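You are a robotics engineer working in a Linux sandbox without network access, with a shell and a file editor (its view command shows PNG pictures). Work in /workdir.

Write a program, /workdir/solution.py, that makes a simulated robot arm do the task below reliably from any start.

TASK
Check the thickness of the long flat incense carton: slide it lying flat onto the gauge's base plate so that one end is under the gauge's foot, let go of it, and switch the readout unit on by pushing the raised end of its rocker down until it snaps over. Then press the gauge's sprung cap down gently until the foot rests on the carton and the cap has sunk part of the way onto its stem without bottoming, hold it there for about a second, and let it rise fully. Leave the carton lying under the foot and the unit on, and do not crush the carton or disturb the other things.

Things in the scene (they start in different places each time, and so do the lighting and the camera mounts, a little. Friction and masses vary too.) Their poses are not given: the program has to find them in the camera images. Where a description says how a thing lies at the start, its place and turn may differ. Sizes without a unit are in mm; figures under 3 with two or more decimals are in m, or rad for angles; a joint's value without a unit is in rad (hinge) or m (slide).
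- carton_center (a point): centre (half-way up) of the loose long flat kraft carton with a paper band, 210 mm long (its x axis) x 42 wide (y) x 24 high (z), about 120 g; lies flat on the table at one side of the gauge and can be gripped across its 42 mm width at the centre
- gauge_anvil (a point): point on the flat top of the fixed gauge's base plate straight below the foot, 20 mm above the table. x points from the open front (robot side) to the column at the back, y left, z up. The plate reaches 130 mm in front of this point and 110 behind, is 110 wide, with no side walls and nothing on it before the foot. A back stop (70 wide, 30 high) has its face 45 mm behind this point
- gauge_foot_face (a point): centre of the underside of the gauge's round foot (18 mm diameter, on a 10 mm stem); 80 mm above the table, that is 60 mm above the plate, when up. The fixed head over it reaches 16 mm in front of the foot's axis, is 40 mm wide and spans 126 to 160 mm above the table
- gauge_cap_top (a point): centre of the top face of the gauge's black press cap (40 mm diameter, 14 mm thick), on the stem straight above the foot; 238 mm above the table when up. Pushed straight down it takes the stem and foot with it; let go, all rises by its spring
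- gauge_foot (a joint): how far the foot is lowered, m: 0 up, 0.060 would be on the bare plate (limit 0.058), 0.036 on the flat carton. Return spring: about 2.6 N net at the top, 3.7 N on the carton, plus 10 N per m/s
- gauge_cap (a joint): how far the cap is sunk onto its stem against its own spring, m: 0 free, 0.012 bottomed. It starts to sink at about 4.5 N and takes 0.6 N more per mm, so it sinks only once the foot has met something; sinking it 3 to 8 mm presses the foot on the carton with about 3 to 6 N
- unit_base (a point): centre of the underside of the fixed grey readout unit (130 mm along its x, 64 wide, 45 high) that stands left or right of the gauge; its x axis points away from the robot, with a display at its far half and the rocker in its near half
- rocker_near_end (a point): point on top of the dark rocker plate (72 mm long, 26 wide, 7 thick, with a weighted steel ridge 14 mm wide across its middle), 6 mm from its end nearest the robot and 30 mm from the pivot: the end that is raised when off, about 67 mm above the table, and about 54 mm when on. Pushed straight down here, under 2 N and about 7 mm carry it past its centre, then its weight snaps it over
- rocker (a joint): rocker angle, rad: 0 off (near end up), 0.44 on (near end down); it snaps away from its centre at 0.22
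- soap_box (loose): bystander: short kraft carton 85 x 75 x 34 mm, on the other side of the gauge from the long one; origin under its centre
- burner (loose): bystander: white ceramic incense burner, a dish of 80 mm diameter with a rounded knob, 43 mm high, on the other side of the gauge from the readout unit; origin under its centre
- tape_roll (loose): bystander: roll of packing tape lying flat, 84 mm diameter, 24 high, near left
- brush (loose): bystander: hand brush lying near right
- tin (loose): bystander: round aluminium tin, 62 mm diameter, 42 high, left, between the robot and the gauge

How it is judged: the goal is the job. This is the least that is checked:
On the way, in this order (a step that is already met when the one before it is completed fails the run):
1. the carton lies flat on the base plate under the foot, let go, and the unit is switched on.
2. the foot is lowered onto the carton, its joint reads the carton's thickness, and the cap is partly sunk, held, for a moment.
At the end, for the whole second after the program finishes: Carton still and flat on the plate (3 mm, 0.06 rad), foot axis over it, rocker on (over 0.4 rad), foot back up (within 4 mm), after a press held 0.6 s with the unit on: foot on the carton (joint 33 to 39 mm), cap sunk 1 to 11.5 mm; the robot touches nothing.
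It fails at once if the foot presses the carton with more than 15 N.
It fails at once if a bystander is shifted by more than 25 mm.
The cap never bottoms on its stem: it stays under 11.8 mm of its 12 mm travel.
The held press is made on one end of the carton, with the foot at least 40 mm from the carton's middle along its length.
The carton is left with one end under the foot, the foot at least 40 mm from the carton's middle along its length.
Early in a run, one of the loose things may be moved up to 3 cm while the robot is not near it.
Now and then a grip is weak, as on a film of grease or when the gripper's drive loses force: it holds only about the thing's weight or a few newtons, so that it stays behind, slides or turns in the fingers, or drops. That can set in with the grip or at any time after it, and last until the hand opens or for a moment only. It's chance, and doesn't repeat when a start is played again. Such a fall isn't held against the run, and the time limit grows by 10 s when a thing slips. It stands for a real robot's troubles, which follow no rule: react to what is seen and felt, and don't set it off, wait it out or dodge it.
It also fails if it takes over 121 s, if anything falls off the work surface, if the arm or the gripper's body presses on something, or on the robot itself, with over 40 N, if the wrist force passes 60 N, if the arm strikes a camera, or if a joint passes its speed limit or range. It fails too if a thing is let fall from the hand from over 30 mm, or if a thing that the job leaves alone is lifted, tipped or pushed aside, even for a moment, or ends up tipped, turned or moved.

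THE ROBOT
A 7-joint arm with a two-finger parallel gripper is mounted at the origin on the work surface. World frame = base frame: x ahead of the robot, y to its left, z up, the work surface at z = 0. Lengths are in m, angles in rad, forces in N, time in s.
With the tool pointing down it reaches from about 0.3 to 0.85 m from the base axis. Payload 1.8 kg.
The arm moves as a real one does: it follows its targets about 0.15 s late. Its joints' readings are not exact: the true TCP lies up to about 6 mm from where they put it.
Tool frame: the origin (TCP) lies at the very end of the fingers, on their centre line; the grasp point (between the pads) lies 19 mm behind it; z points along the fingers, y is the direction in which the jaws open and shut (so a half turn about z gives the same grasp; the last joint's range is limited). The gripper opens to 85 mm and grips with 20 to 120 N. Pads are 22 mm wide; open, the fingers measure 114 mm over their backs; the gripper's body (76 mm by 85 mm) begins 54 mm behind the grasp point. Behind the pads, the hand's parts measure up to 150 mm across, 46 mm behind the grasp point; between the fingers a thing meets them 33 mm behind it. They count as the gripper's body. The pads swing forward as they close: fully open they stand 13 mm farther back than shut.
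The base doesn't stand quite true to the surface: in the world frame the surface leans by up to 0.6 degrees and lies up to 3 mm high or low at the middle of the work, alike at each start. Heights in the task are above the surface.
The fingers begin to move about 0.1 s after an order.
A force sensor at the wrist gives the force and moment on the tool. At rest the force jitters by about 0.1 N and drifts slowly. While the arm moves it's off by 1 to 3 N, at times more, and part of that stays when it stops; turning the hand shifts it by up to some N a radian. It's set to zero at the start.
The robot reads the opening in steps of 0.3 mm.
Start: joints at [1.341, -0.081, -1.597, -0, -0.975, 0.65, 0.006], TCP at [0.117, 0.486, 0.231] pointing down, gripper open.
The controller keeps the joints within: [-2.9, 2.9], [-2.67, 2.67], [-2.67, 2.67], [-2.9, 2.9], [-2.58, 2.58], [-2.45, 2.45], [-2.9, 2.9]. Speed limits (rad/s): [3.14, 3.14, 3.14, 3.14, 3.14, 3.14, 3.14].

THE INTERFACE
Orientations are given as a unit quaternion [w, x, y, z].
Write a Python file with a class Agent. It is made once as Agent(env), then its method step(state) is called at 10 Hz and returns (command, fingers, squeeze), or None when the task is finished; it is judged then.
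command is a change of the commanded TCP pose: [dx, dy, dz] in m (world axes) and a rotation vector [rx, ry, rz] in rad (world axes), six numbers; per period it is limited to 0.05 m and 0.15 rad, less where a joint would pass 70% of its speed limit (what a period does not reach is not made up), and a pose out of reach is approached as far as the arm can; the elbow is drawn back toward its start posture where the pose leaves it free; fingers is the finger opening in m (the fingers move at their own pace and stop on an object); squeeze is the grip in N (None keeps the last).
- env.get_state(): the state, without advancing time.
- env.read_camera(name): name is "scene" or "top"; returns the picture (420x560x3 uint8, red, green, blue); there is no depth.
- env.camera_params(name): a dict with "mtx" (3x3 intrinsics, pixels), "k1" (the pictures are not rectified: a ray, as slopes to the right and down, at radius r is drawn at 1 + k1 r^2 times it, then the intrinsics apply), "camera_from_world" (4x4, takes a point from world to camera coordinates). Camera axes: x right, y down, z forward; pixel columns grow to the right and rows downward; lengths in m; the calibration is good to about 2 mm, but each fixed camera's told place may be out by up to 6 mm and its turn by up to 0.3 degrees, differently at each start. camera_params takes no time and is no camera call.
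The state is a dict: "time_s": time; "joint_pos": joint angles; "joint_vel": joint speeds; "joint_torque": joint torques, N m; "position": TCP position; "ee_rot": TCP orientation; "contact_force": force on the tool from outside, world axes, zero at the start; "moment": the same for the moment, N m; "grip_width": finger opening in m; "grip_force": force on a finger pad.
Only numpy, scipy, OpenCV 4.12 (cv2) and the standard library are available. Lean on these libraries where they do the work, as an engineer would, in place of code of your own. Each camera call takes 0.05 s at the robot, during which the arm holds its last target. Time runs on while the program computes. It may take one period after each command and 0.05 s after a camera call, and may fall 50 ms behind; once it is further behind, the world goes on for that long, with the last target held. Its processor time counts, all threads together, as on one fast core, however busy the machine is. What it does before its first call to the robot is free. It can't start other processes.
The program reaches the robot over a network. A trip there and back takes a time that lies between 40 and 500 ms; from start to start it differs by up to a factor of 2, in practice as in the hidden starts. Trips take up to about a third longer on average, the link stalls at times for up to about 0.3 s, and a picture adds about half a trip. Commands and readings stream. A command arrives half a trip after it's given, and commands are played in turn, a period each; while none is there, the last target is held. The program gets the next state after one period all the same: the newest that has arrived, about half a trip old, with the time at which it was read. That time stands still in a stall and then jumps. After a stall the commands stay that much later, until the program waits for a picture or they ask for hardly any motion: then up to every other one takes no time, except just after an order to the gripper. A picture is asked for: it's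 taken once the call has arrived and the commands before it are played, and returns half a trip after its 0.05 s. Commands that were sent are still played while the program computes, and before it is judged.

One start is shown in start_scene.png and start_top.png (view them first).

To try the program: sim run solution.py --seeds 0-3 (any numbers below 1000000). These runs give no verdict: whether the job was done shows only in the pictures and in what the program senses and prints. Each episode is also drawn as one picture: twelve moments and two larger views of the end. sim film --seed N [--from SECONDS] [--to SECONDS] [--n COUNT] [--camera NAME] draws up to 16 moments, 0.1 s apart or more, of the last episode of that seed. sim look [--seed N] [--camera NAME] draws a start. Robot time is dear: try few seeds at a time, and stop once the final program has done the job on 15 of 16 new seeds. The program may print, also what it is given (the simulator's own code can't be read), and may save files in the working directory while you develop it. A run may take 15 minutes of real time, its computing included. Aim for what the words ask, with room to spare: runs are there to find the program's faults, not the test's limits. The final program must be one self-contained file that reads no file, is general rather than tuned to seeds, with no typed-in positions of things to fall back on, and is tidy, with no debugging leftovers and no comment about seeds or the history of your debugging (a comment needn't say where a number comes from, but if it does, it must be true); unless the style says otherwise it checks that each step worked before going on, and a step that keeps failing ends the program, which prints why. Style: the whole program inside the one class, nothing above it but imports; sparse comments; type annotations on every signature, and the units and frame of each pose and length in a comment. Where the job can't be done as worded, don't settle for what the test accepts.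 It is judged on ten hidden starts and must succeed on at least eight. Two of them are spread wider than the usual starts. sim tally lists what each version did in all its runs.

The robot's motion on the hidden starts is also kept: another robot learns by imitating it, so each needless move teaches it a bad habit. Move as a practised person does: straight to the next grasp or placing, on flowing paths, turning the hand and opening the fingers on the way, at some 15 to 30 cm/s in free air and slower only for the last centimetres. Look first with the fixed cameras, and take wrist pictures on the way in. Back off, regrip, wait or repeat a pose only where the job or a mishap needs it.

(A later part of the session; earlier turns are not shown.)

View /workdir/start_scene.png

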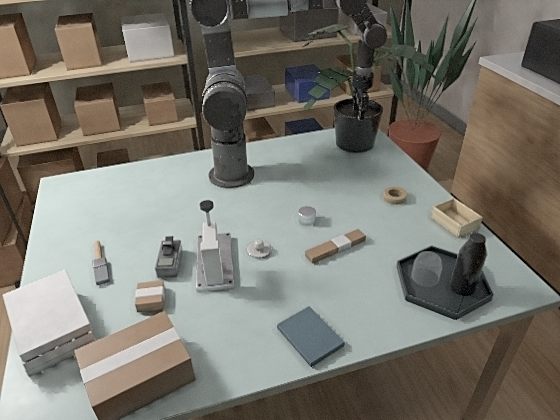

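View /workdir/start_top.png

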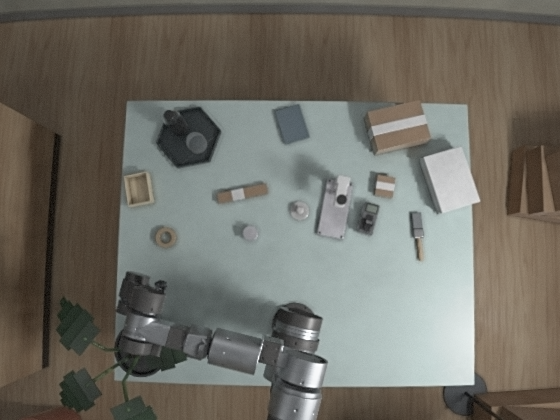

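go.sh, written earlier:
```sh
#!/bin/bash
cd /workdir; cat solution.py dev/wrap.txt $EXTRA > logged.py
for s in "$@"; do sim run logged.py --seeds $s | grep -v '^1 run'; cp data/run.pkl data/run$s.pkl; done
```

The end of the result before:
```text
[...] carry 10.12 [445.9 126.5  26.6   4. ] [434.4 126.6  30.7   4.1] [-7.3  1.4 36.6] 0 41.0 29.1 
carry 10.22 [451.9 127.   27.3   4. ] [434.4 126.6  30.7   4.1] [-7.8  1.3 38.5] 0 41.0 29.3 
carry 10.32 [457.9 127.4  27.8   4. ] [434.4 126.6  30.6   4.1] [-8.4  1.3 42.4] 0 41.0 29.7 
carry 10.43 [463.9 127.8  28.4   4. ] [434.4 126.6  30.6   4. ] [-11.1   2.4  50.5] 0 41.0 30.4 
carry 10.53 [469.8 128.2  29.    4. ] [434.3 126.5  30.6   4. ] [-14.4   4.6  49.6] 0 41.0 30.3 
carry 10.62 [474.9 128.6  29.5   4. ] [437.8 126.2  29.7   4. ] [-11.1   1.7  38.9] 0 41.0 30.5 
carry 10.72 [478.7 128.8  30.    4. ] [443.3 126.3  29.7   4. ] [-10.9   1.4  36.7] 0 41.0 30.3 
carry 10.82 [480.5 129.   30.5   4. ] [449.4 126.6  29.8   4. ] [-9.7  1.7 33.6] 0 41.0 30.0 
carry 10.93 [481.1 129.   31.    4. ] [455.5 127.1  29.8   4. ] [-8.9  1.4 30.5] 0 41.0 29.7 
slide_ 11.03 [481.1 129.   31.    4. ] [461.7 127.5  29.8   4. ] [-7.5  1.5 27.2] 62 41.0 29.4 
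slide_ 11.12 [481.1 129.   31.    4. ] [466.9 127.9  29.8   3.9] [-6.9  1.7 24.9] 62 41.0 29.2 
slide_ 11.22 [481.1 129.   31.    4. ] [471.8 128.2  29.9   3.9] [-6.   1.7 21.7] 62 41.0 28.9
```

```bash
cd /workdir && wc -l solution.py && cat solution.py | sed -n 1,420p
```

```bash
cd /workdir && cat solution.py | sed -n 421,900p
```

```bash
cd /workdir && cat dev/go.sh dev/wrap.txt dev/show.py dev/mis_low.txt; ls data | head -80
```

```text
652 solution.py
from collections.abc import Callable, Generator, Sequence
from itertools import product
from operator import itemgetter
from typing import Any

import cv2
import numpy as np
from scipy.spatial.transform import Rotation


class Agent:
    """Slides the carton under the gauge, switches the readout on and presses the cap.

    A pose is (x, y, z, yaw) in m and rad in the surface frame: the world frame levelled onto the
    work surface. A thing's pose is its place as the top camera sees it; reach() turns that into
    the TCP pose that the arm must be told. The hand always points down.
    """

    Steps = Generator[None, None, Any]  # yields once per control period
    Leg = tuple[np.ndarray, float]  # TCP pose to go to (m, rad; surface frame), speed (m/s)
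    Part = tuple[np.ndarray, str, float]  # convex solid: corners (m, thing's frame), shade, weight
    Fit = tuple[np.ndarray, float]  # pose (m, rad; surface frame), score
    View = dict[str, Any]

    PERIOD = 0.1  # s
    START = np.array([0.117, 0.486, 0.231])  # m, world frame: the TCP's target at the start
    LEAN = Rotation.from_rotvec([-0.0064, -0.0052, 0.0])  # rad: surface frame in the world frame
    ORIGIN = np.array([0.0, 0.0, -0.0007])  # m, world frame: origin of the surface frame
    TRIES = 4

    FAST, NEAR = 0.28, 0.12  # m/s
    TURN = 1.1  # rad/s
    SHORT = 0.001  # m, how far joint friction stops the TCP above a target it is lowered to
    SAG = 0.0015  # m, how far it draws the TCP down at the start of an outward slide
    OPEN = 0.062  # m, finger opening around the carton
    SQUEEZE = 20.0  # N

    PLATE, ROCKER_TIP, CAP_TOP = 0.020, 0.068, 0.238  # m above the surface
    HOVER, CRUISE = 0.085, 0.095  # m, TCP above the surface
    GRIP_HEIGHT = 0.003  # m, TCP above the carton's underside
    LAND, SEAT = 0.122, 0.075  # m along the lane: carton's centre before the foot on landing, at rest
    ROCKER_X = -0.052  # m, unit frame: where the rocker is pushed
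    ROCKER_PUSH = 0.011  # m, down from its raised tip
    FOOT_TRAVEL, CAP_SINK = 0.036, 0.0055  # m, down
    CAP_PRELOAD, CAP_RATE = 4.5, 600.0  # N, N/m

    def __init__(self, env: Any) -> None:
        cv2.setNumThreads(1)
        self.env = env
        self.job = self.run()
        self.attempt = 0
        self.state: dict[str, Any] = {}
        self.target = self.sent = self.tcp = np.zeros(4)  # TCP poses (m, rad; surface frame)
        self.fingers = self.OPEN  # m
        self.trace = np.zeros((0, 3))  # rows: TCP height (m, surface frame), upward and pad force (N)
        self.scene_shift = np.zeros(3)  # m, surface frame: a place in the scene view less in the top view
        self.hand_shift = np.zeros(4)  # m, surface frame: the TCP as seen less the arm's reading of it
        self.gauge, self.unit, self.carton, self.lane = np.zeros((4, 4))  # poses (m, rad; surface frame)
        self.pitch = 0.0  # rad, how the carton rises along its x
        self.astray = False  # whether the carton's place is unknown
        self.grip_x = self.grip_z = 0.0  # m, carton frame: the TCP while it is held
        self.clutter = np.zeros((0, 3))  # m, surface frame: points under things other than the carton
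        self.screens: list[np.ndarray] = []  # m, surface frame: corners of solids that hide things
        self.gauge_parts = [  # m, gauge frame: cap, head, column, four bolts, plate
            (self.drum(0, 0, 0.0204, (0.224, 0.238)), "dark", 2.0),
            (self.box((-0.016, 0.104), (-0.02, 0.02), (0.126, 0.16)), "any", 0.0),
            (self.box((0.07, 0.104), (-0.025, 0.025), (0.02, 0.16)), "any", 1.0),
            *[(self.drum(x, y, 0.005, (0.021,), 6), "dark", 4.0)
              for x, y in product((-0.12, 0.1), (-0.045, 0.045))],
            (self.box((-0.13, 0.11), (-0.055, 0.055), (0.02,)), "any", 0.7)]
        self.unit_parts = [  # m, unit frame: the rocker's ridge, display, case
            (self.box((-0.023, -0.009), (-0.013, 0.013), (0.068,)), "light", 1.0),
            (self.box((0.028, 0.057), (-0.022, 0.022), (0.046,)), "light", 2.0),
            (self.box((-0.065, 0.065), (-0.032, 0.032), (0.0, 0.045)), "dark", 1.0)]

    def step(self, state: dict[str, Any]) -> tuple[np.ndarray, float, float] | None:
        """Returns the TCP's change (m, rad; world axes), the finger opening (m) and the squeeze (N)."""
        first = not self.state
        self.sense(state)
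        if first:
            self.target = self.sent = np.r_[self.LEAN.inv().apply(self.START - self.ORIGIN), self.tcp[3]]
        try:
            next(self.job)
        except StopIteration:
            return None
        except RuntimeError as reason:
            print(f"Stopped: {reason}.")
            return None
        change, self.sent = self.target - self.sent, self.target
        turn = self.LEAN * Rotation.from_euler("z", change[3])
        if not first:  # the first command also squares the hand to the surface
            turn = turn * self.LEAN.inv()
        return np.r_[self.LEAN.apply(change[:3]), turn.as_rotvec()], self.fingers, self.SQUEEZE

    def sense(self, state: dict[str, Any]) -> None:
        self.state = state
        x, y, _ = (self.LEAN.inv() * Rotation.from_quat(state["ee_rot"], scalar_first=True)).apply([1, 0, 0])
        self.tcp = np.r_[self.LEAN.inv().apply(state["position"] - self.ORIGIN), np.arctan2(y, x)]
        self.trace = np.vstack([self.trace, [self.tcp[2], state["contact_force"][2], state["grip_force"]]])

    # The job

    def run(self) -> Steps:
        self.survey()
        yield from self.retry(self.load_gauge, "the carton could not be laid under the foot")
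        yield from self.retry(self.switch_on, "the unit could not be switched on")
        yield from self.retry(self.press_cap, "the foot could not be held on the carton")
        print("Done.")

    def retry(self, action: Callable[[], Steps], failure: str) -> Steps:
        for self.attempt in range(self.TRIES):
            if (yield from action()):
                return
        raise RuntimeError(failure)

    def survey(self) -> None:
        for _ in range(self.TRIES):
            top, scene = self.look("top"), self.look("scene")
            gauge, gauge_score = self.find_gauge(top, scene)
            seen, _ = self.fit([scene], self.gauge_parts, gauge, (0.036, 0.024, 0, 0))
            shift = (seen - gauge)[:3]
            scene["extrinsics"][:3, 3] += scene["extrinsics"][:3, :3] @ shift
            unit, unit_score = self.find_unit([top, scene], gauge)
            carton, carton_score = self.find_carton([top, scene])
            if gauge_score > 0.25 and unit_score > 0.15 and carton_score > 0.15:
                self.gauge, self.unit, self.carton, self.scene_shift = gauge, unit, carton, shift
                self.screens = [self.place(gauge, corners) for corners, _, _ in self.gauge_parts[:3]]
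                self.map_clutter(top)
                return
        raise RuntimeError("the gauge, the unit and the carton were not all found")

    def load_gauge(self) -> Steps:
        """Ends above the rocker, from where the carton can be seen."""
        if self.astray:
            yield from self.search_carton()
        if not ((yield from self.pick()) and (yield from self.slide_in())):
            return False
        scene = yield from self.hover_at_rocker()
        if self.carton_seated([scene]) or self.carton_seated([self.look("top"), scene]):
            return True
        print("The carton's end is not under the foot.")
        return False

    def pick(self) -> Steps:
        self.fingers = self.OPEN
        self.choose_grasp()
        hover = self.reach(self.carton, self.grip_x, self.HOVER)
        above = self.at(hover, hover[2] + 0.02)
        yield from self.follow([*self.route(self.raised(above[2]), above), (hover, self.FAST)])
        yield from self.wait(1)
        scene = self.look("scene")
        self.locate_hand(scene)
        pose, score = self.fit([scene], self.carton_parts(self.pitch), self.carton, (0.039, 0.039, 0, 0.12))
        if score < 0.15:
            print("The carton is no longer where it was seen.")
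            self.astray = True
            return False
        self.carton = pose
        roomy = self.choose_grasp()
        grasp = self.reach(self.carton, self.grip_x, self.GRIP_HEIGHT + self.pitch * self.grip_x)
        # m above the surface, m/s: the slow end of the descent, which feels its way among clutter
        slow, speed = (grasp[2] + 0.015, 0.06) if roomy else (max(0.048, grasp[2]), 0.008)
        for pose in self.timed([(self.at(grasp, hover[2] - 0.02), self.NEAR),
                                (self.at(grasp, slow), 0.15), (grasp, speed)]):
            if self.state["grip_force"] > 0.5:  # a fingertip has met something
                self.target = self.raised(self.tcp[2] + 0.003)
                break
            self.target = pose
            yield
        self.grip_z = self.GRIP_HEIGHT + self.SHORT + self.target[2] - grasp[2]
        self.fingers = 0.0
        yield from self.wait(4)
        return True

    def choose_grasp(self) -> bool:
        """Picks the carton's leading end and the place to hold it; tells whether the fingers have room."""
        clutter = self.clutter[self.within(self.carton, self.clutter, 0, 0.1, 0.06)]
        if self.on_plate(self.carton[:3]):
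            clutter = clutter[~self.within(self.gauge, clutter, -0.01, 0.13, 0.065)]
        bearing = np.arctan2(self.carton[1], self.carton[0])
        options = []
        for half_turns, x in product(range(-2, 3), np.arange(0, -0.075, -0.005)):  # x: m, carton frame
            pose = self.carton + [0, 0, 0, np.pi * half_turns]
            last_joint = bearing - pose[3]
            if abs(last_joint) < 2.55 and self.clearance(self.reach(pose, x, 0)[None], False) > 0.015:
                in_way, close = (self.within(pose, clutter, x, 0.011 + gap, 0.046 + gap).sum()
                                 for gap in (0.004, 0.011))  # m around the open fingers
                turning = abs(pose[3] - self.target[3]) + 2 * abs(pose[3] - self.gauge[3])
                options.append((turning + 2 * in_way + 0.3 * close - 40 * x, pose, x, half_turns, in_way))
        if not options:
            raise RuntimeError("the carton lies too near the gauge's column to be gripped")
        _, self.carton, self.grip_x, half_turns, in_way = min(options, key=itemgetter(0))
        self.pitch *= (-1) ** half_turns
        return in_way < 2

    def choose_lane(self) -> np.ndarray:
        """The gauge's pose (surface frame), turned about the foot just enough for the carton to miss clutter."""
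        clutter = self.clutter[~self.within(self.gauge, self.clutter, -0.01, 0.13, 0.065)]
        middle, half = (self.LAND + self.SEAT) / 2, (self.LAND - self.SEAT) / 2  # m, of the slide
        lanes = [self.gauge + [0, 0, 0, turn] for turn in np.linspace(-0.5, 0.5, 21)]
        costs = [abs(lane[3] - self.gauge[3])
                 + sum(self.within(lane, clutter, -middle, half + 0.105 + gap, 0.021 + gap).sum()
                       + self.within(lane, clutter, self.grip_x - middle, half + 0.011 + gap, 0.036 + gap).sum()
                       for gap in (0.006, 0.012, 0.018)) for lane in lanes]
        return lanes[np.argmin(costs)]

    def slide_in(self) -> Steps:
        """Carries the carton onto the plate, slides it home and lets go."""
        grasp, self.lane = self.target, self.choose_lane()
        level = self.PLATE + self.grip_z  # m, TCP above the surface
        if not (self.on_plate(self.carton[:3]) and abs(self.carton[3] - self.lane[3]) < 0.3):
            clear = self.at(grasp, grasp[2] + 0.012)
            while self.clearance(clear[None], True) < 0.005:  # out from under the foot before lifting
                clear[:2] -= 0.005 * np.array([np.cos(self.lane[3]), np.sin(self.lane[3])])
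            above = self.reach(self.lane, self.grip_x - self.LAND - 0.022, self.CRUISE)
            land = self.reach(self.lane, self.grip_x - self.LAND, level)
            yield from self.carry([(clear, self.NEAR), *self.route(self.at(clear, self.CRUISE), above, True),
                                   (self.at(land, level + 0.022), 0.16), (land, 0.03)], False)
        seat = self.reach(self.lane, self.grip_x - self.SEAT, level + 0.0005)
        start = self.at(0.9 * self.target + 0.1 * seat, level + self.SAG)
        yield from self.carry([(start, 0.06), (seat, 0.06)], True)
        self.fingers = self.OPEN
        if self.slipped():
            print("The carton slipped from the fingers.")
            self.astray = np.linalg.norm(self.tcp[:2] - grasp[:2]) > 0.06
            self.target = self.raised(min(self.tcp[2], self.target[2] + 0.03))  # not down onto it
            yield
            return False
        self.pitch = 0.0
        yield from self.wait(3)
        return True

    def carry(self, legs: list[Leg], sliding: bool) -> Steps:
        """Follows the legs while the carton is held; when sliding, gives way upward to a hard touch."""
        free, give = np.median(self.trace[-12:, 1]), 0.0  # N, m
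        for pose in self.timed(legs):
            if self.slipped():
                return
            if sliding:
                give += np.clip((self.trace[-1, 1] - free - 8) * 2e-5, 0, 0.0007)
            self.target = self.at(pose, pose[2] + give)
            yield

    def slipped(self) -> bool:
        return self.state["grip_width"] < 0.036  # m

    def on_plate(self, points: np.ndarray) -> np.ndarray:
        """Which points (m, surface frame) are over the gauge's plate."""
        return self.within(self.gauge, points, -0.01, 0.12, 0.055)

    def carton_seated(self, views: list[View]) -> bool:
        guess = self.reach(self.lane, -self.SEAT - 0.015, self.PLATE) + self.hand_shift
        turn = 0.12 if len(views) > 1 else 0  # rad; the scene camera may see only the carton's tail
        self.carton, score = self.fit(views, self.carton_parts(0), guess, (0.045, 0.021, 0, turn))
        self.astray = score < 0.14
        along, across, _ = self.local(self.carton, self.gauge[:3])  # m, carton frame: the foot's axis
        if self.astray or not (0.05 < along < 0.096 and abs(across) < 0.013):
            return False
        print(f"Carton in place: foot {along * 1000:.0f} mm from its middle, {across * 1000:.0f} mm aside.")
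        return True

    def search_carton(self) -> Steps:
        """Swings the arm out of the cameras' way and finds the carton again."""
        bearing = np.arctan2(self.target[1], self.target[0])
        for side in (-np.sign(bearing), np.sign(bearing)):
            yaw = bearing + 0.8 * side
            aside = np.array([0.33 * np.cos(yaw), 0.33 * np.sin(yaw), 0.13, yaw])  # m, rad; surface frame
            yield from self.follow(self.route(self.raised(aside[2]), aside))
            views = [self.look("top"), self.look("scene")]
            pose, self.pitch, score = self.find_fallen_carton(views)
            if score > 0.15:
                self.carton, self.astray = pose, False
                self.map_clutter(views[0])
                return
        raise RuntimeError("the carton is nowhere to be seen")

    def hover_at_rocker(self) -> Steps:
        """Shuts the fingers on the way; returns the scene picture taken there."""
        hover = self.over_rocker(self.HOVER + 0.015)
        above = self.raised(hover[2])
        for self.target in self.timed([*self.route(above, self.at(hover, above[2])), (hover, self.FAST)]):
            if self.target[2] > self.PLATE + 0.04:
                self.fingers = 0.0
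            yield
        yield from self.wait(1)
        scene = self.look("scene")
        self.locate_hand(scene)
        return scene

    def over_rocker(self, z: float) -> np.ndarray:
        """TCP pose (surface frame) at height z (m) over the rocker's near end."""
        return np.r_[self.reach(self.unit, self.ROCKER_X, z)[:3], self.gauge[3]]

    def switch_on(self) -> Steps:
        """Ends above the cap; the readings of the push come in on the way there."""
        down = self.over_rocker(self.ROCKER_TIP - self.ROCKER_PUSH - 0.0015 * self.attempt)
        self.trace = self.trace[-1:]
        yield from self.follow([(self.at(down, self.ROCKER_TIP + 0.007), 0.09), (down, 0.025)])
        yield from self.wait(1)
        above = self.reach(self.gauge, 0, self.CAP_TOP + 0.022)
        out = down[:2] - above[:2]
        beside = above + np.r_[0.055 * out / np.linalg.norm(out), 0.008, 0]
        yield from self.follow([(self.raised(0.1), 0.2), (beside, self.FAST), (above, 0.2)])
        height, _, pad = self.trace.T
        bottom = height.argmin()
        # Past its centre the rocker runs from the fingers, or else stands against its stop.
        resisting = 0.005 < pad[bottom] < 0.2  # N
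        if pad.max() > 0.005 and height[bottom] < self.ROCKER_TIP - 0.008 and not resisting:
            print("Unit on: the rocker snapped over.")
            return True
        print("The rocker was not felt to snap over.")
        yield from self.hover_at_rocker()
        return False

    def press_cap(self) -> Steps:
        if self.attempt:
            self.locate_hand(self.look("scene"))
        top = self.reach(self.gauge, 0, self.CAP_TOP)
        stroke = self.FOOT_TRAVEL + self.CAP_SINK + self.SHORT  # m
        self.trace = self.trace[-1:]
        for pose in self.timed([(self.at(top, top[2] + 0.006), 0.07), (self.at(top, top[2] - 0.004), 0.03),
                                (self.at(top, top[2] - stroke), 0.04)]):
            first_touch = self.trace[self.trace[:, 2] > 0.1, 0].max(initial=0)  # m above the surface
            self.target = self.at(pose, max(pose[2], first_touch - stroke))
            yield
        held = yield from self.hold_cap(np.median(self.trace[self.trace[:, 2] <= 0.1, 1]))
        self.trace = self.trace[-1:]
        yield from self.follow([(top, 0.07), (self.at(top, top[2] + 0.035), self.NEAR)])
        yield from self.dwell(0)
        height, _, pad = self.trace.T
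        risen = np.all(pad[height < self.CAP_TOP - 0.008] > 0.1)
        if not (held and risen):
            print("The cap did not rise with the fingers." if held else "The cap did not sink as it should.")
        return held and risen

    def hold_cap(self, free: float) -> Steps:
        """Holds the cap partly sunk, as read from its spring; free is the upward force (N) before the touch."""
        for _ in range(3):
            yield from self.dwell(0.45)  # the readings' delay makes this about a second
            force = self.trace[-2:, 1].mean() - free
            sink = (force - self.CAP_PRELOAD) / self.CAP_RATE  # m
            if 0.003 < sink < 0.008:
                print(f"Foot held on the carton, cap sunk {sink * 1000:.1f} mm.")
                return True
            if force < 1.5:
                break
            z = self.target[2] + max(sink - self.CAP_SINK, -0.004)  # m above the surface
            yield from self.follow([(self.at(self.target, z), 0.02)])
        return False

    # Motion

    def reach(self, thing: np.ndarray, x: float, z: float) -> np.ndarray:
        """TCP pose (surface frame) at (x, 0, z) (m, frame of the thing at that pose), turned as it is."""
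        return np.r_[self.place(thing, np.array([[x, 0, z]]))[0], thing[3]] - self.hand_shift

    def raised(self, z: float) -> np.ndarray:
        """The present target, lifted to at least height z (m, surface frame)."""
        return self.at(self.target, max(self.target[2], z))

    def clearance(self, poses: np.ndarray, loaded: bool) -> float:
        """Least level gap (m) from the gauge's head to the hand and its load at TCP poses (surface frame)."""
        discs = [(0, 0, 0.038), (0, 0.052, 0.02), (0, -0.052, 0.02)]  # m, tool frame: x, y, radius
        if loaded:
            discs += [(x - self.grip_x, 0, 0.022) for x in np.linspace(-0.088, 0.088, 7)]
        discs = np.array(discs)
        centres = self.place(poses + self.hand_shift, discs)[:, :, None, :2]
        head = self.place(self.gauge, np.linspace([0.004, 0, 0], [0.09, 0, 0], 5))[:, :2]  # m, its mid-line
        return float((np.linalg.norm(centres - head, axis=-1).min(2) - discs[:, 2] - 0.022).min())

    def route(self, start: np.ndarray, end: np.ndarray, loaded: bool = False) -> list[Leg]:
        """Legs between two TCP poses (surface frame), bowed just enough to pass the gauge and the arm's base."""
        def margins(poses: np.ndarray) -> np.ndarray:  # m
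            return np.array([self.clearance(poses, loaded) - 0.03, np.hypot(*poses.T[:2]).min() - 0.31])

        t = np.linspace(0, 1, 21)[:, None]
        chord = end - start
        normal = np.array([-chord[1], chord[0], 0, 0]) / (np.hypot(*chord[:2]) + 1e-9)
        needed = np.minimum(margins(np.array([start, end])) - 0.002, 0)
        bows = sorted(np.arange(-0.2, 0.21, 0.01), key=abs)  # m
        paths = [start + t * chord + 4 * t * (1 - t) * bow * normal for bow in bows]
        best = np.argmax([min(0, *(margins(path) - needed)) for path in paths])
        return [(pose, self.FAST) for pose in paths[best]]

    def timed(self, legs: list[Leg]) -> np.ndarray:
        """One TCP pose (surface frame) per period along the legs, with eased ends and rounded corners."""
        poses = np.array([self.target] + [pose for pose, _ in legs])
        moves = np.diff(poses, axis=0)
        spans = np.maximum(np.linalg.norm(moves[:, :3], axis=1) / [speed for _, speed in legs],
                           abs(moves[:, 3]) / self.TURN)
        times = np.r_[0, np.cumsum(spans + 1e-6)]
        ticks = np.arange(-3, times[-1] / self.PERIOD + 5) * self.PERIOD
        window = np.array([1, 2, 3, 2, 1]) / 9
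        return np.transpose([np.convolve(np.interp(ticks, times, axis), window, "valid") for axis in poses.T])

    def follow(self, legs: list[Leg]) -> Steps:
        for self.target in self.timed(legs):
            yield

    def dwell(self, seconds: float) -> Steps:
        """Stays until the readings have shown the hand at its target's height for this long."""
        arrival = np.inf
        for _ in range(25):
            if abs(self.tcp[2] - self.target[2]) < 0.0025:
                arrival = min(arrival, self.state["time_s"])
            if self.state["time_s"] - arrival >= seconds:
                return
            yield

    def wait(self, periods: int) -> Steps:
        for _ in range(periods):
            yield

    # Vision

    def look(self, camera: str) -> View:
        """A picture as log brightness, kraft hue and their slopes, with its camera in the surface frame."""
        rgb = self.env.read_camera(camera).astype(np.float32) + 15
        self.sense(self.env.get_state())
        params = self.env.camera_params(camera)
```

```text
        frame = np.eye(4)
        frame[:3, :3] = self.LEAN.as_matrix()
        frame[:3, 3] = self.ORIGIN + (self.scene_shift if camera == "scene" else 0)
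        light, kraft = cv2.split(cv2.transform(cv2.log(rgb), np.array([[1, 1, 1], [6, -4.5, -1.5]]) / 3))
        soft = cv2.GaussianBlur(cv2.merge([cv2.exp(light) / 120, kraft]), (0, 0), 0.7)
        slopes = cv2.merge([cv2.Sobel(soft, -1, *axis, ksize=1, scale=0.5) for axis in ((1, 0), (0, 1))])
        extrinsics = params["camera_from_world"] @ frame
        return dict(params, extrinsics=extrinsics, light=light, kraft=kraft, slopes=slopes)

    def find_gauge(self, top: View, scene: View) -> Fit:
        """Starts from lone dark spots that both cameras put at the cap's height."""
        spots = []
        for view in (top, scene):
            grid, light = self.plan(view, "light", self.CAP_TOP - 0.004)
            light = cv2.GaussianBlur(light, (0, 0), 1.5)
            ring = self.drum(0, 0, 7, (0,), 8)[:, :2].round().astype(int)  # grid cells
            around = np.sort([np.roll(light, cells, (0, 1)) for cells in ring], axis=0)
            spots.append(around[:3].mean(0) - light)
        spot = spots[0] + np.minimum(cv2.dilate(spots[1], np.ones((15, 9))), 0.4)
        guesses = [np.r_[grid[cell], 0, 0] for cell in self.peaks(spot, 3)]
        return self.best_fit([top], self.gauge_parts, guesses, (0.009, 0.009, 0, 0.6))

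    def find_unit(self, views: list[View], gauge: np.ndarray) -> Fit:
        """Starts from patches shaded like the unit's top, on either side of the gauge's pose (surface frame)."""
        grid, light = self.plan(views[0], "light", 0.05)
        points = np.insert(grid, 2, 0, axis=2)
        beside = self.within(gauge, points, 0, 0.18, 0.25) & ~self.within(gauge, points, 0, 0.18, 0.08)
        detail = np.tanh((light - cv2.GaussianBlur(light, (0, 0), 3)) / 0.15)  # shadows drop out
        # m, unit frame: surroundings, case, bezel, display, rocker, ridge
        patches = [(0, 0.073, 0.04, 0.5), (0, 0.065, 0.032, -0.3), (0.043, 0.022, 0.03, -1),
                   (0.043, 0.014, 0.022, 1), (-0.02, 0.036, 0.013, -0.7), (-0.016, 0.006, 0.013, 1)]
        guesses = self.stencil_poses(grid, detail, patches, gauge[3] + np.linspace(-0.3, 0.3, 5), beside)
        return self.best_fit(views, self.unit_parts, guesses, (0.009, 0.009, 0, 0.16))

    def find_carton(self, views: list[View]) -> Fit:
        return self.best_fit(views, self.carton_parts(0), self.kraft_bars(views[0]), (0.012, 0.012, 0, 0.12))

    def find_fallen_carton(self, views: list[View]) -> tuple[np.ndarray, float, float]:
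        """Pose (surface frame), pitch (rad) and score of the carton, lying flat or with one end propped up."""
        rests = [(0.0, 0.0), (self.PLATE, 0.0)]  # height of its underside's centre (m), pitch (rad)
        rests += [(0.105 * pitch, sign * pitch) for pitch in (0.1, 0.18, 0.26, 0.36) for sign in (-1, 1)]
        bars = self.kraft_bars(views[0])
        fits = [(*self.best_fit(views, self.carton_parts(pitch), [self.at(bar, z) for bar in bars],
                                (0.012, 0.012, 0, 0.12)), pitch) for z, pitch in rests]
        supported = [fit for fit in fits if fit[0][2] == 0 or self.within(fit[0], self.clutter, 0, 0.105, 0.025).any()]
        pose, score, pitch = max(supported, key=itemgetter(1))
        if self.on_plate(pose[:3]) and pose[2] < self.PLATE:
            pose[2], pitch = self.PLATE, 0.0
        return pose, pitch, score

    def kraft_bars(self, top: View) -> list[np.ndarray]:
        """Rough poses (surface frame) of the kraft patches most like the carton."""
        grid, kraft = self.plan(top, "kraft", 0.02)
        wide = cv2.getStructuringElement(cv2.MORPH_ELLIPSE, (13, 13))
        narrow = np.minimum(cv2.morphologyEx(cv2.blur(kraft, (2, 2), anchor=(0, 0)), cv2.MORPH_TOPHAT, wide), 0.5)
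        patches = [(0, 0.129, 0.045, 0), (0, 0.105, 0.021, 1)]  # m, carton frame: surroundings, carton
        return self.stencil_poses(grid, narrow, patches, np.arange(16) * np.pi / 16, True)

    def map_clutter(self, top: View) -> None:
        """Marks the plate, the unit and whatever lacks the surface's hue, which shadows keep."""
        grid, hue = self.plan(top, "kraft", 0.02)
        points = np.insert(grid, 2, 0, axis=2)
        hue = np.clip(cv2.blur(hue, (3, 3)) * 250 + 80, 0, 255).astype(np.uint8)
        excess = cv2.subtract(hue, cv2.medianBlur(hue, 61))
        loose = excess > np.maximum(8, 0.4 * cv2.dilate(excess, np.ones((5, 5))))
        loose = cv2.medianBlur(np.uint8(loose & ~self.within(self.carton, points, 0, 0.115, 0.031)), 3) > 0
        self.clutter = points[loose | self.on_plate(points) | self.within(self.unit, points, 0, 0.068, 0.035)]

    def locate_hand(self, scene: View) -> None:
        """Measures hand_shift from the empty hand's outline; a poor view leaves it as it was."""
        tcp = self.target + np.clip(self.tcp - self.target, -0.002, 0.002)  # the reading may be an old one
        parts = [(self.place(tcp, corners * [1, -1, -1]), shade, weight)
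                 for corners, shade, weight in self.hand_parts(self.fingers)]
        shift, score = self.fit([scene], parts, self.hand_shift, (0.027, 0.021, 0, 0), merged=True)
        if score > 0.3:
            self.hand_shift = shift

    def carton_parts(self, pitch: float) -> list[Part]:
        """The carton rising by pitch (rad) along its x; corners in m from the centre of its underside."""
        corners = self.box((-0.105, 0.105), (-0.021, 0.021), (0.0, 0.024))
        return [(Rotation.from_euler("y", -pitch).apply(corners), "kraft", 1.0)]

    def hand_parts(self, opening: float) -> list[Part]:
        """The gripper at a finger opening (m); corners in m, tool frame."""
        def link(*joints: np.ndarray) -> np.ndarray:
            return np.vstack([self.drum(*joint, 0.006, (0,), 6)[:, :2] for joint in joints])

        # One finger's linkage as (y, z) in m, tool frame.
        inner, outer = np.array([0.0132, -0.1017]), np.array([0.0306, -0.1077])
        angle = np.arcsin((opening / 2 - 0.0057) / 0.0575)
        pin = inner + 0.0575 * np.array([np.sin(angle), np.cos(angle)])
        knuckle = pin + [0.018, -0.0065]
        elbow = outer + 0.0317 * np.array([np.cos(0.58 - angle), np.sin(0.58 - angle)])
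        pad = pin + [[-0.0075, 0.0445], [0, 0.0445], [0.006, 0.024], [0.006, 0.006], [-0.0075, 0.006]]
        profiles = [(pad, 0.01, 3.0), (link(pin, knuckle), 0.013, 1.0), (link(pin, inner), 0.015, 1.0),
                    (link(knuckle, elbow), 0.011, 1.0), (link(elbow, outer), 0.008, 1.0)]
        fingers = [(np.array([[x, side * y, z] for y, z in profile for x in (-half, half)]), "dark", weight)
                   for profile, half, weight in profiles for side in (-1, 1)]
        palm = self.box((-0.016, 0.016), (-0.029, 0.029), (-0.083,))
        body = np.vstack([palm, self.drum(0, 0, 0.037, (-0.16, -0.13))])
        wrist = self.drum(0, 0, 0.033, (-0.26, -0.16))
        return [*fingers, (body, "dark", 1.0), (wrist, "dark", 0.0)]

    def best_fit(self, views: list[View], parts: list[Part], guesses: list[np.ndarray],
                 span: Sequence[float]) -> Fit:
        """Refines the best of the guessed poses (surface frame), each searched within span (m, m, m, rad)."""
        pose, _ = max((self.fit(views, parts, guess, span, rounds=1) for guess in guesses), key=itemgetter(1))
        return self.fit(views, parts, pose, np.minimum(span, (0.006, 0.006, 0.006, 0.04)))

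    def fit(self, views: list[View], parts: list[Part], pose: np.ndarray, span: Sequence[float],
            merged: bool = False, rounds: int = 4) -> Fit:
        """The pose within span (m, m, m, rad; surface frame) whose outline best lies on the pictures' edges."""
        step = np.array([0.003, 0.003, 0.003, 0.04])
        counts = np.round(np.asarray(span) / step).astype(int)
        for k in range(rounds):
            if k < 2:
                rims = [self.outline(view, parts, pose, merged) for view in views]
            poses = pose + (np.indices(2 * counts + 1).reshape(4, -1).T - counts) * step
            scores = np.mean([self.match(view, rim, poses) for view, rim in zip(views, rims)], axis=0)
            pose, step, counts = poses[scores.argmax()], step / 2, np.minimum(counts, 1)
        return pose, float(scores.max())

    def outline(self, view: View, parts: list[Part], pose: np.ndarray, merged: bool) -> np.ndarray:
        """Samples the parts' outlines at a pose (surface frame).

        Earlier parts hide later ones; merged parts share one outline. Each row holds a point
        (m, thing's frame), the four image slopes expected there, a weight, and a label that is zero
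        where the sign of the contrast is known and otherwise names the edge.
        """
        pixels = [self.project(view, self.place(pose, corners)) for corners, _, _ in parts]
        hulls = [cv2.convexHull(uv, returnPoints=False)[:, 0] for uv in pixels]
        screens = [cv2.convexHull(self.project(view, corners)) for corners in self.screens if not merged]
        rows = []
        for k, ((corners, shade, weight), uv, a) in enumerate(zip(parts, pixels, hulls)):
            if weight == 0:
                continue
            b = np.roll(a, -1)
            length = np.linalg.norm(uv[b] - uv[a], axis=1) + 1e-6  # pixels
            count = (length / 2.5).astype(int) + 1
            edge = np.repeat(np.arange(len(a)), count)
            t = np.concatenate([(np.arange(n) + 0.5) / n for n in count])[:, None]
            inward = (uv[b] - uv[a])[:, ::-1] * [-1, 1] / length[:, None]
            slopes = np.zeros((len(edge), 2, 2))
            slopes[:, :, int(shade == "kraft")] = -inward[edge] if shade == "dark" else inward[edge]
            covers = screens + [pixels[i][hulls[i]] for i in range(len(parts) if merged else k) if i != k]
            seen = [all(cv2.pointPolygonTest(cover, p, True) < (0.05 if merged else -1) for cover in covers)
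                    for p in ((1 - t) * uv[a[edge]] + t * uv[b[edge]]).tolist()]
            rows.append(np.c_[(1 - t) * corners[a[edge]] + t * corners[b[edge]], slopes.reshape(-1, 4),
                              weight * (length / count)[edge], (100 * k + edge + 1) * (shade == "any")][seen])
        return np.vstack(rows).astype(np.float32)

    def match(self, view: View, rim: np.ndarray, poses: np.ndarray) -> np.ndarray:
        """Mean edge contrast (at most 1) along the outline, for each pose (surface frame)."""
        if not len(rim):
            return np.zeros(len(poses))
        uv = self.project(view, self.place(poses.astype(np.float32), rim[:, :3]))
        kind = cv2.INTER_LINEAR if len(poses) > 100 else cv2.INTER_CUBIC
        contrast = np.einsum("pnc,nc->pn", cv2.remap(view["slopes"], uv, None, kind), rim[:, 3:7])
        groups = (rim[:, 8:] == np.unique(np.r_[0, rim[:, 8]])) * rim[:, 7:8] / rim[:, 7].sum()
        sums = np.tanh(contrast / 0.2) @ groups
        return sums[:, 0] + abs(sums[:, 1:]).sum(1)

    def plan(self, view: View, channel: str, z: float) -> tuple[np.ndarray, np.ndarray]:
        """A 5 mm grid of (x, y) (m, surface frame) in the arm's reach, and the picture on it at height z (m)."""
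        grid = np.dstack(np.mgrid[0.2:0.9:0.005, -0.65:0.65:0.005])
        uv = self.project(view, np.insert(grid, 2, z, axis=2))
        return grid, cv2.remap(view[channel], uv, None, cv2.INTER_LINEAR)

    def stencil_poses(self, grid: np.ndarray, plan: np.ndarray, patches: list[tuple[float, ...]],
                      yaws: np.ndarray, allowed: np.ndarray | bool) -> list[np.ndarray]:
        """The four poses (surface frame) at which a stencil best matches the plan.

        Each patch is (x, half length, half width) in m, thing's frame, and a shade; the first spans the rest.
        """
        cells = np.insert(np.dstack(np.mgrid[-27:28, -27:28]) * 0.005, 2, 0, axis=2)
        responses = []
        for yaw in yaws:
            masks = [self.within(np.array([0, 0, 0, yaw]), cells, *patch[:3]) for patch in patches]
            stencil = np.select(masks[::-1], [patch[3] for patch in patches[::-1]])
            stencil = (stencil - stencil[masks[0]].mean()) * masks[0]
            responses.append(cv2.filter2D(plan, -1, np.float32(stencil / np.linalg.norm(stencil))) * allowed)
        best = np.argmax(responses, axis=0)
        return [np.r_[grid[cell], 0, yaws[best[cell]]] for cell in self.peaks(np.max(responses, axis=0), 4)]

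    @staticmethod
    def peaks(plan: np.ndarray, count: int) -> list[tuple[int, int]]:
        rows, columns = np.nonzero(plan == cv2.dilate(plan, np.ones((17, 17))))
        return [(rows[k], columns[k]) for k in np.argsort(-plan[rows, columns])[:count]]

    # Geometry

    @staticmethod
    def project(view: View, points: np.ndarray) -> np.ndarray:
        """Pixels of points (m, surface frame)."""
        p = cv2.transform(points.reshape(-1, 1, 3).astype(np.float32), view["extrinsics"][:3]).reshape(points.shape)
        u, v = p[..., 0] / p[..., 2], p[..., 1] / p[..., 2]
        bend = 1 + float(view["k1"]) * (u * u + v * v)
        (fx, _, cx), (_, fy, cy), _ = view["mtx"].tolist()
        return np.stack([fx * bend * u + cx, fy * bend * v + cy], axis=-1)

    @staticmethod
    def place(poses: np.ndarray, points: np.ndarray) -> np.ndarray:
        """Points (m, thing's frame) in the surface frame, for one pose of the thing or for many."""
        px, py, pz, yaw = np.moveaxis(poses, -1, 0)[..., None]
        x, y, z = points.T
        c, s = np.cos(yaw), np.sin(yaw)
        return np.stack([px + c * x - s * y, py + s * x + c * y, pz + z], axis=-1)

    @staticmethod
    def local(pose: np.ndarray, points: np.ndarray) -> np.ndarray:
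        """Points (m, surface frame) in the frame of a thing at this pose."""
        return (points - pose[:3]) @ Rotation.from_euler("z", pose[3]).as_matrix()

    def within(self, pose: np.ndarray, points: np.ndarray, x: float, half_x: float, half_y: float) -> np.ndarray:
        """Which points (m, surface frame) are over a rectangle about (x, 0) (m, frame of the thing at pose)."""
        return np.all(abs(self.local(pose, points)[..., :2] - [x, 0]) < [half_x, half_y], axis=-1)

    @staticmethod
    def at(pose: np.ndarray, z: float) -> np.ndarray:
        """The pose at another height z (m, surface frame)."""
        return np.r_[pose[:2], z, pose[3]]

    @staticmethod
    def box(xs: Sequence[float], ys: Sequence[float], zs: Sequence[float]) -> np.ndarray:
        """Corners of a box between these bounds (m, thing's frame)."""
        return np.array(list(product(xs, ys, zs)))

    @staticmethod
    def drum(x: float, y: float, radius: float, zs: Sequence[float], sides: int = 12) -> np.ndarray:
        """Corners of an upright cylinder (m, thing's frame)."""
        angles = np.arange(sides) * 2 * np.pi / sides
        return np.array([[x + radius * np.cos(a), y + radius * np.sin(a), z] for a in angles for z in zs])
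```

```text
#!/bin/bash
cd /workdir; cat solution.py dev/wrap.txt $EXTRA > logged.py
for s in "$@"; do sim run logged.py --seeds $s | grep -v '^1 run'; cp data/run.pkl data/run$s.pkl; done

import pickle, time
Base = Agent
class Agent(Base):
    def __init__(self, env):
        super().__init__(env); self.log=[]; self.pics=[]; self.sc=[]
        np.set_printoptions(precision=4,suppress=True,legacy='1.25',linewidth=200)
    def note(self,*a): print(f"{self.state['time_s']:.1f}",*[round(x,4) if isinstance(x,float) else x for x in a])
    def look(self,camera):
        env=self.env; me=self
        class Tap:
            def read_camera(s,n): s.im=env.read_camera(n); return s.im
            def __getattr__(s,k): return getattr(env,k)
        self.env=t=Tap(); v=super().look(camera); self.env=env
        self.pics.append((camera,t.im,env.camera_params(camera),self.state,dict(gauge=self.gauge,unit=self.unit,carton=self.carton.copy(),hand_shift=self.hand_shift,scene_shift=self.scene_shift)))
        return v
    def fit(self,views,parts,pose,span,merged=False,rounds=4):
        r=super().fit(views,parts,pose,span,merged,rounds)
        if rounds>1 and not self.log: self.sc.append((parts[0][1],r[1]))
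        if rounds>1 and len(self.log)>0: self.note('fit','hand' if merged else parts[0][1],len(views),'from',pose,'by',r[0]-pose,r[1])
        return r
    def survey(self):
        super().survey(); self.note('survey',self.gauge,self.unit,self.carton,self.scene_shift)
    def carton_seated(self,views):
        r=super().carton_seated(views); self.note('seated',r,Rotation.from_euler("z", -self.carton[3]).apply(self.gauge[:3] - self.carton[:3])[:2]); return r
    def choose_grasp(self):
        r=super().choose_grasp()
        if self.grip_x or self.pitch or not r: self.note('grasp',self.carton,self.pitch,self.grip_x,r)
        return r
    def step(self,s):
        t=time.process_time(); r=super().step(s); t=time.process_time()-t
        g=self.job; names=[]
        while g is not None and g.gi_frame is not None: names.append(g.gi_code.co_name); g=g.gi_yieldfrom
        tag=[n for n in names if n not in('run','retry','follow','wait','dwell')]
        self.log.append(dict(s,target=self.target.copy(),tcp=self.tcp.copy(),w=self.fingers,tag=tag[-1] if tag else '',cpu=t))
        if len(self.log)%10==0: pickle.dump((self.log,self.pics),open('/workdir/data/run.pkl','wb'))
        if r is None:
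            L=self.log; gf=np.array([l['grip_force'] for l in L if l['tag']=='carry'][8:] or [0])
            fz=lambda *t:max([l['contact_force'][2] for l in L if l['tag'] in t] or [0])
            rk=[(l['tcp'][2],l['grip_force']) for l in L if l['tag']=='switch_on'] or [(0,0)]
            hc=[l for l in L if l['tag']=='hold_cap'] or L
            self.note('end grip',gf.min(),'slideF',float(max([l['contact_force'][2] for l in L if l['tag'] in('slide_in','carry')][-22:] or [0])),'rocker low',min(rk)[0],[(round(z*1e3,1),round(f,2)) for z,f in rk if f>0],'cap z',hc[-1]['tcp'][2],'pad',hc[-1]['grip_force'],'n',len(hc))
            print('scores',[ (n,round(x,2)) for n,x in self.sc])
            if getattr(self,'final',True): self.look('scene')
            pickle.dump((self.log,self.pics),open('/workdir/data/run.pkl','wb'))
        return r
import pickle,sys,numpy as np
np.set_printoptions(precision=1,suppress=True,linewidth=200)
log,pics=pickle.load(open(f'/workdir/data/run{sys.argv[1]}.pkl','rb'))
for l in log:
    if len(sys.argv)>2 and l['tag'] not in sys.argv[2:]: continue
    print(l['tag'][:6],f"{l['time_s']:.2f}",l['target']*[1e3,1e3,1e3,57.3],l['tcp']*[1e3,1e3,1e3,57.3],l['contact_force'],f"{l['w']*1e3:.0f} {l['grip_width']*1e3:.1f} {l['grip_force']:.1f}",f"cpu{l['cpu']:.2f}" if l['cpu']>.03 else '')

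Base2 = Agent
class Agent(Base2):
    # grips 10 mm deeper down the pads than the program believes, as after a brief slip
    def step(self,s):
        r=super().step(s)
        if r is None: return r
        tag=self.log[-1]['tag']; want=0.010 if (tag=='pick' or (tag=='carry' and self.target[2]<0.06 and not getattr(self,'up',0))) else 0
        if tag=='carry' and self.target[2]>0.06: self.up=1
        r[0][2]+=want-getattr(self,'off',0); self.off=want
        return r
looks
probe.pkl
probe0.pkl
probe10.pkl
probe2.pkl
probe4.pkl
run.pkl
run0.pkl
run1.pkl
run100.pkl
run13.pkl
run14.pkl
run18.pkl
run2.pkl
run21.pkl
run216.pkl
run263.pkl
run3.pkl
run300.pkl
run319.pkl
run371.pkl
run388.pkl
run4.pkl
run5.pkl
run7.pkl
run8.pkl
run9.pkl
s0.pkl
s1.pkl
s10.pkl
s11.pkl
s12.pkl
s13.pkl
s14.pkl
s15.pkl
s16.pkl
s17.pkl
s18.pkl
s19.pkl
s2.pkl
s20.pkl
s204.pkl
s207.pkl
s21.pkl
s216.pkl
s22.pkl
s23.pkl
s263.pkl
s286.pkl
s295.pkl
s3.pkl
s300.pkl
s303.pkl
s319.pkl
s365.pkl
s369.pkl
s373.pkl
s388.pkl
s4.pkl
s5.pkl
s6.pkl
s7.pkl
s8.pkl
s9.pkl
```

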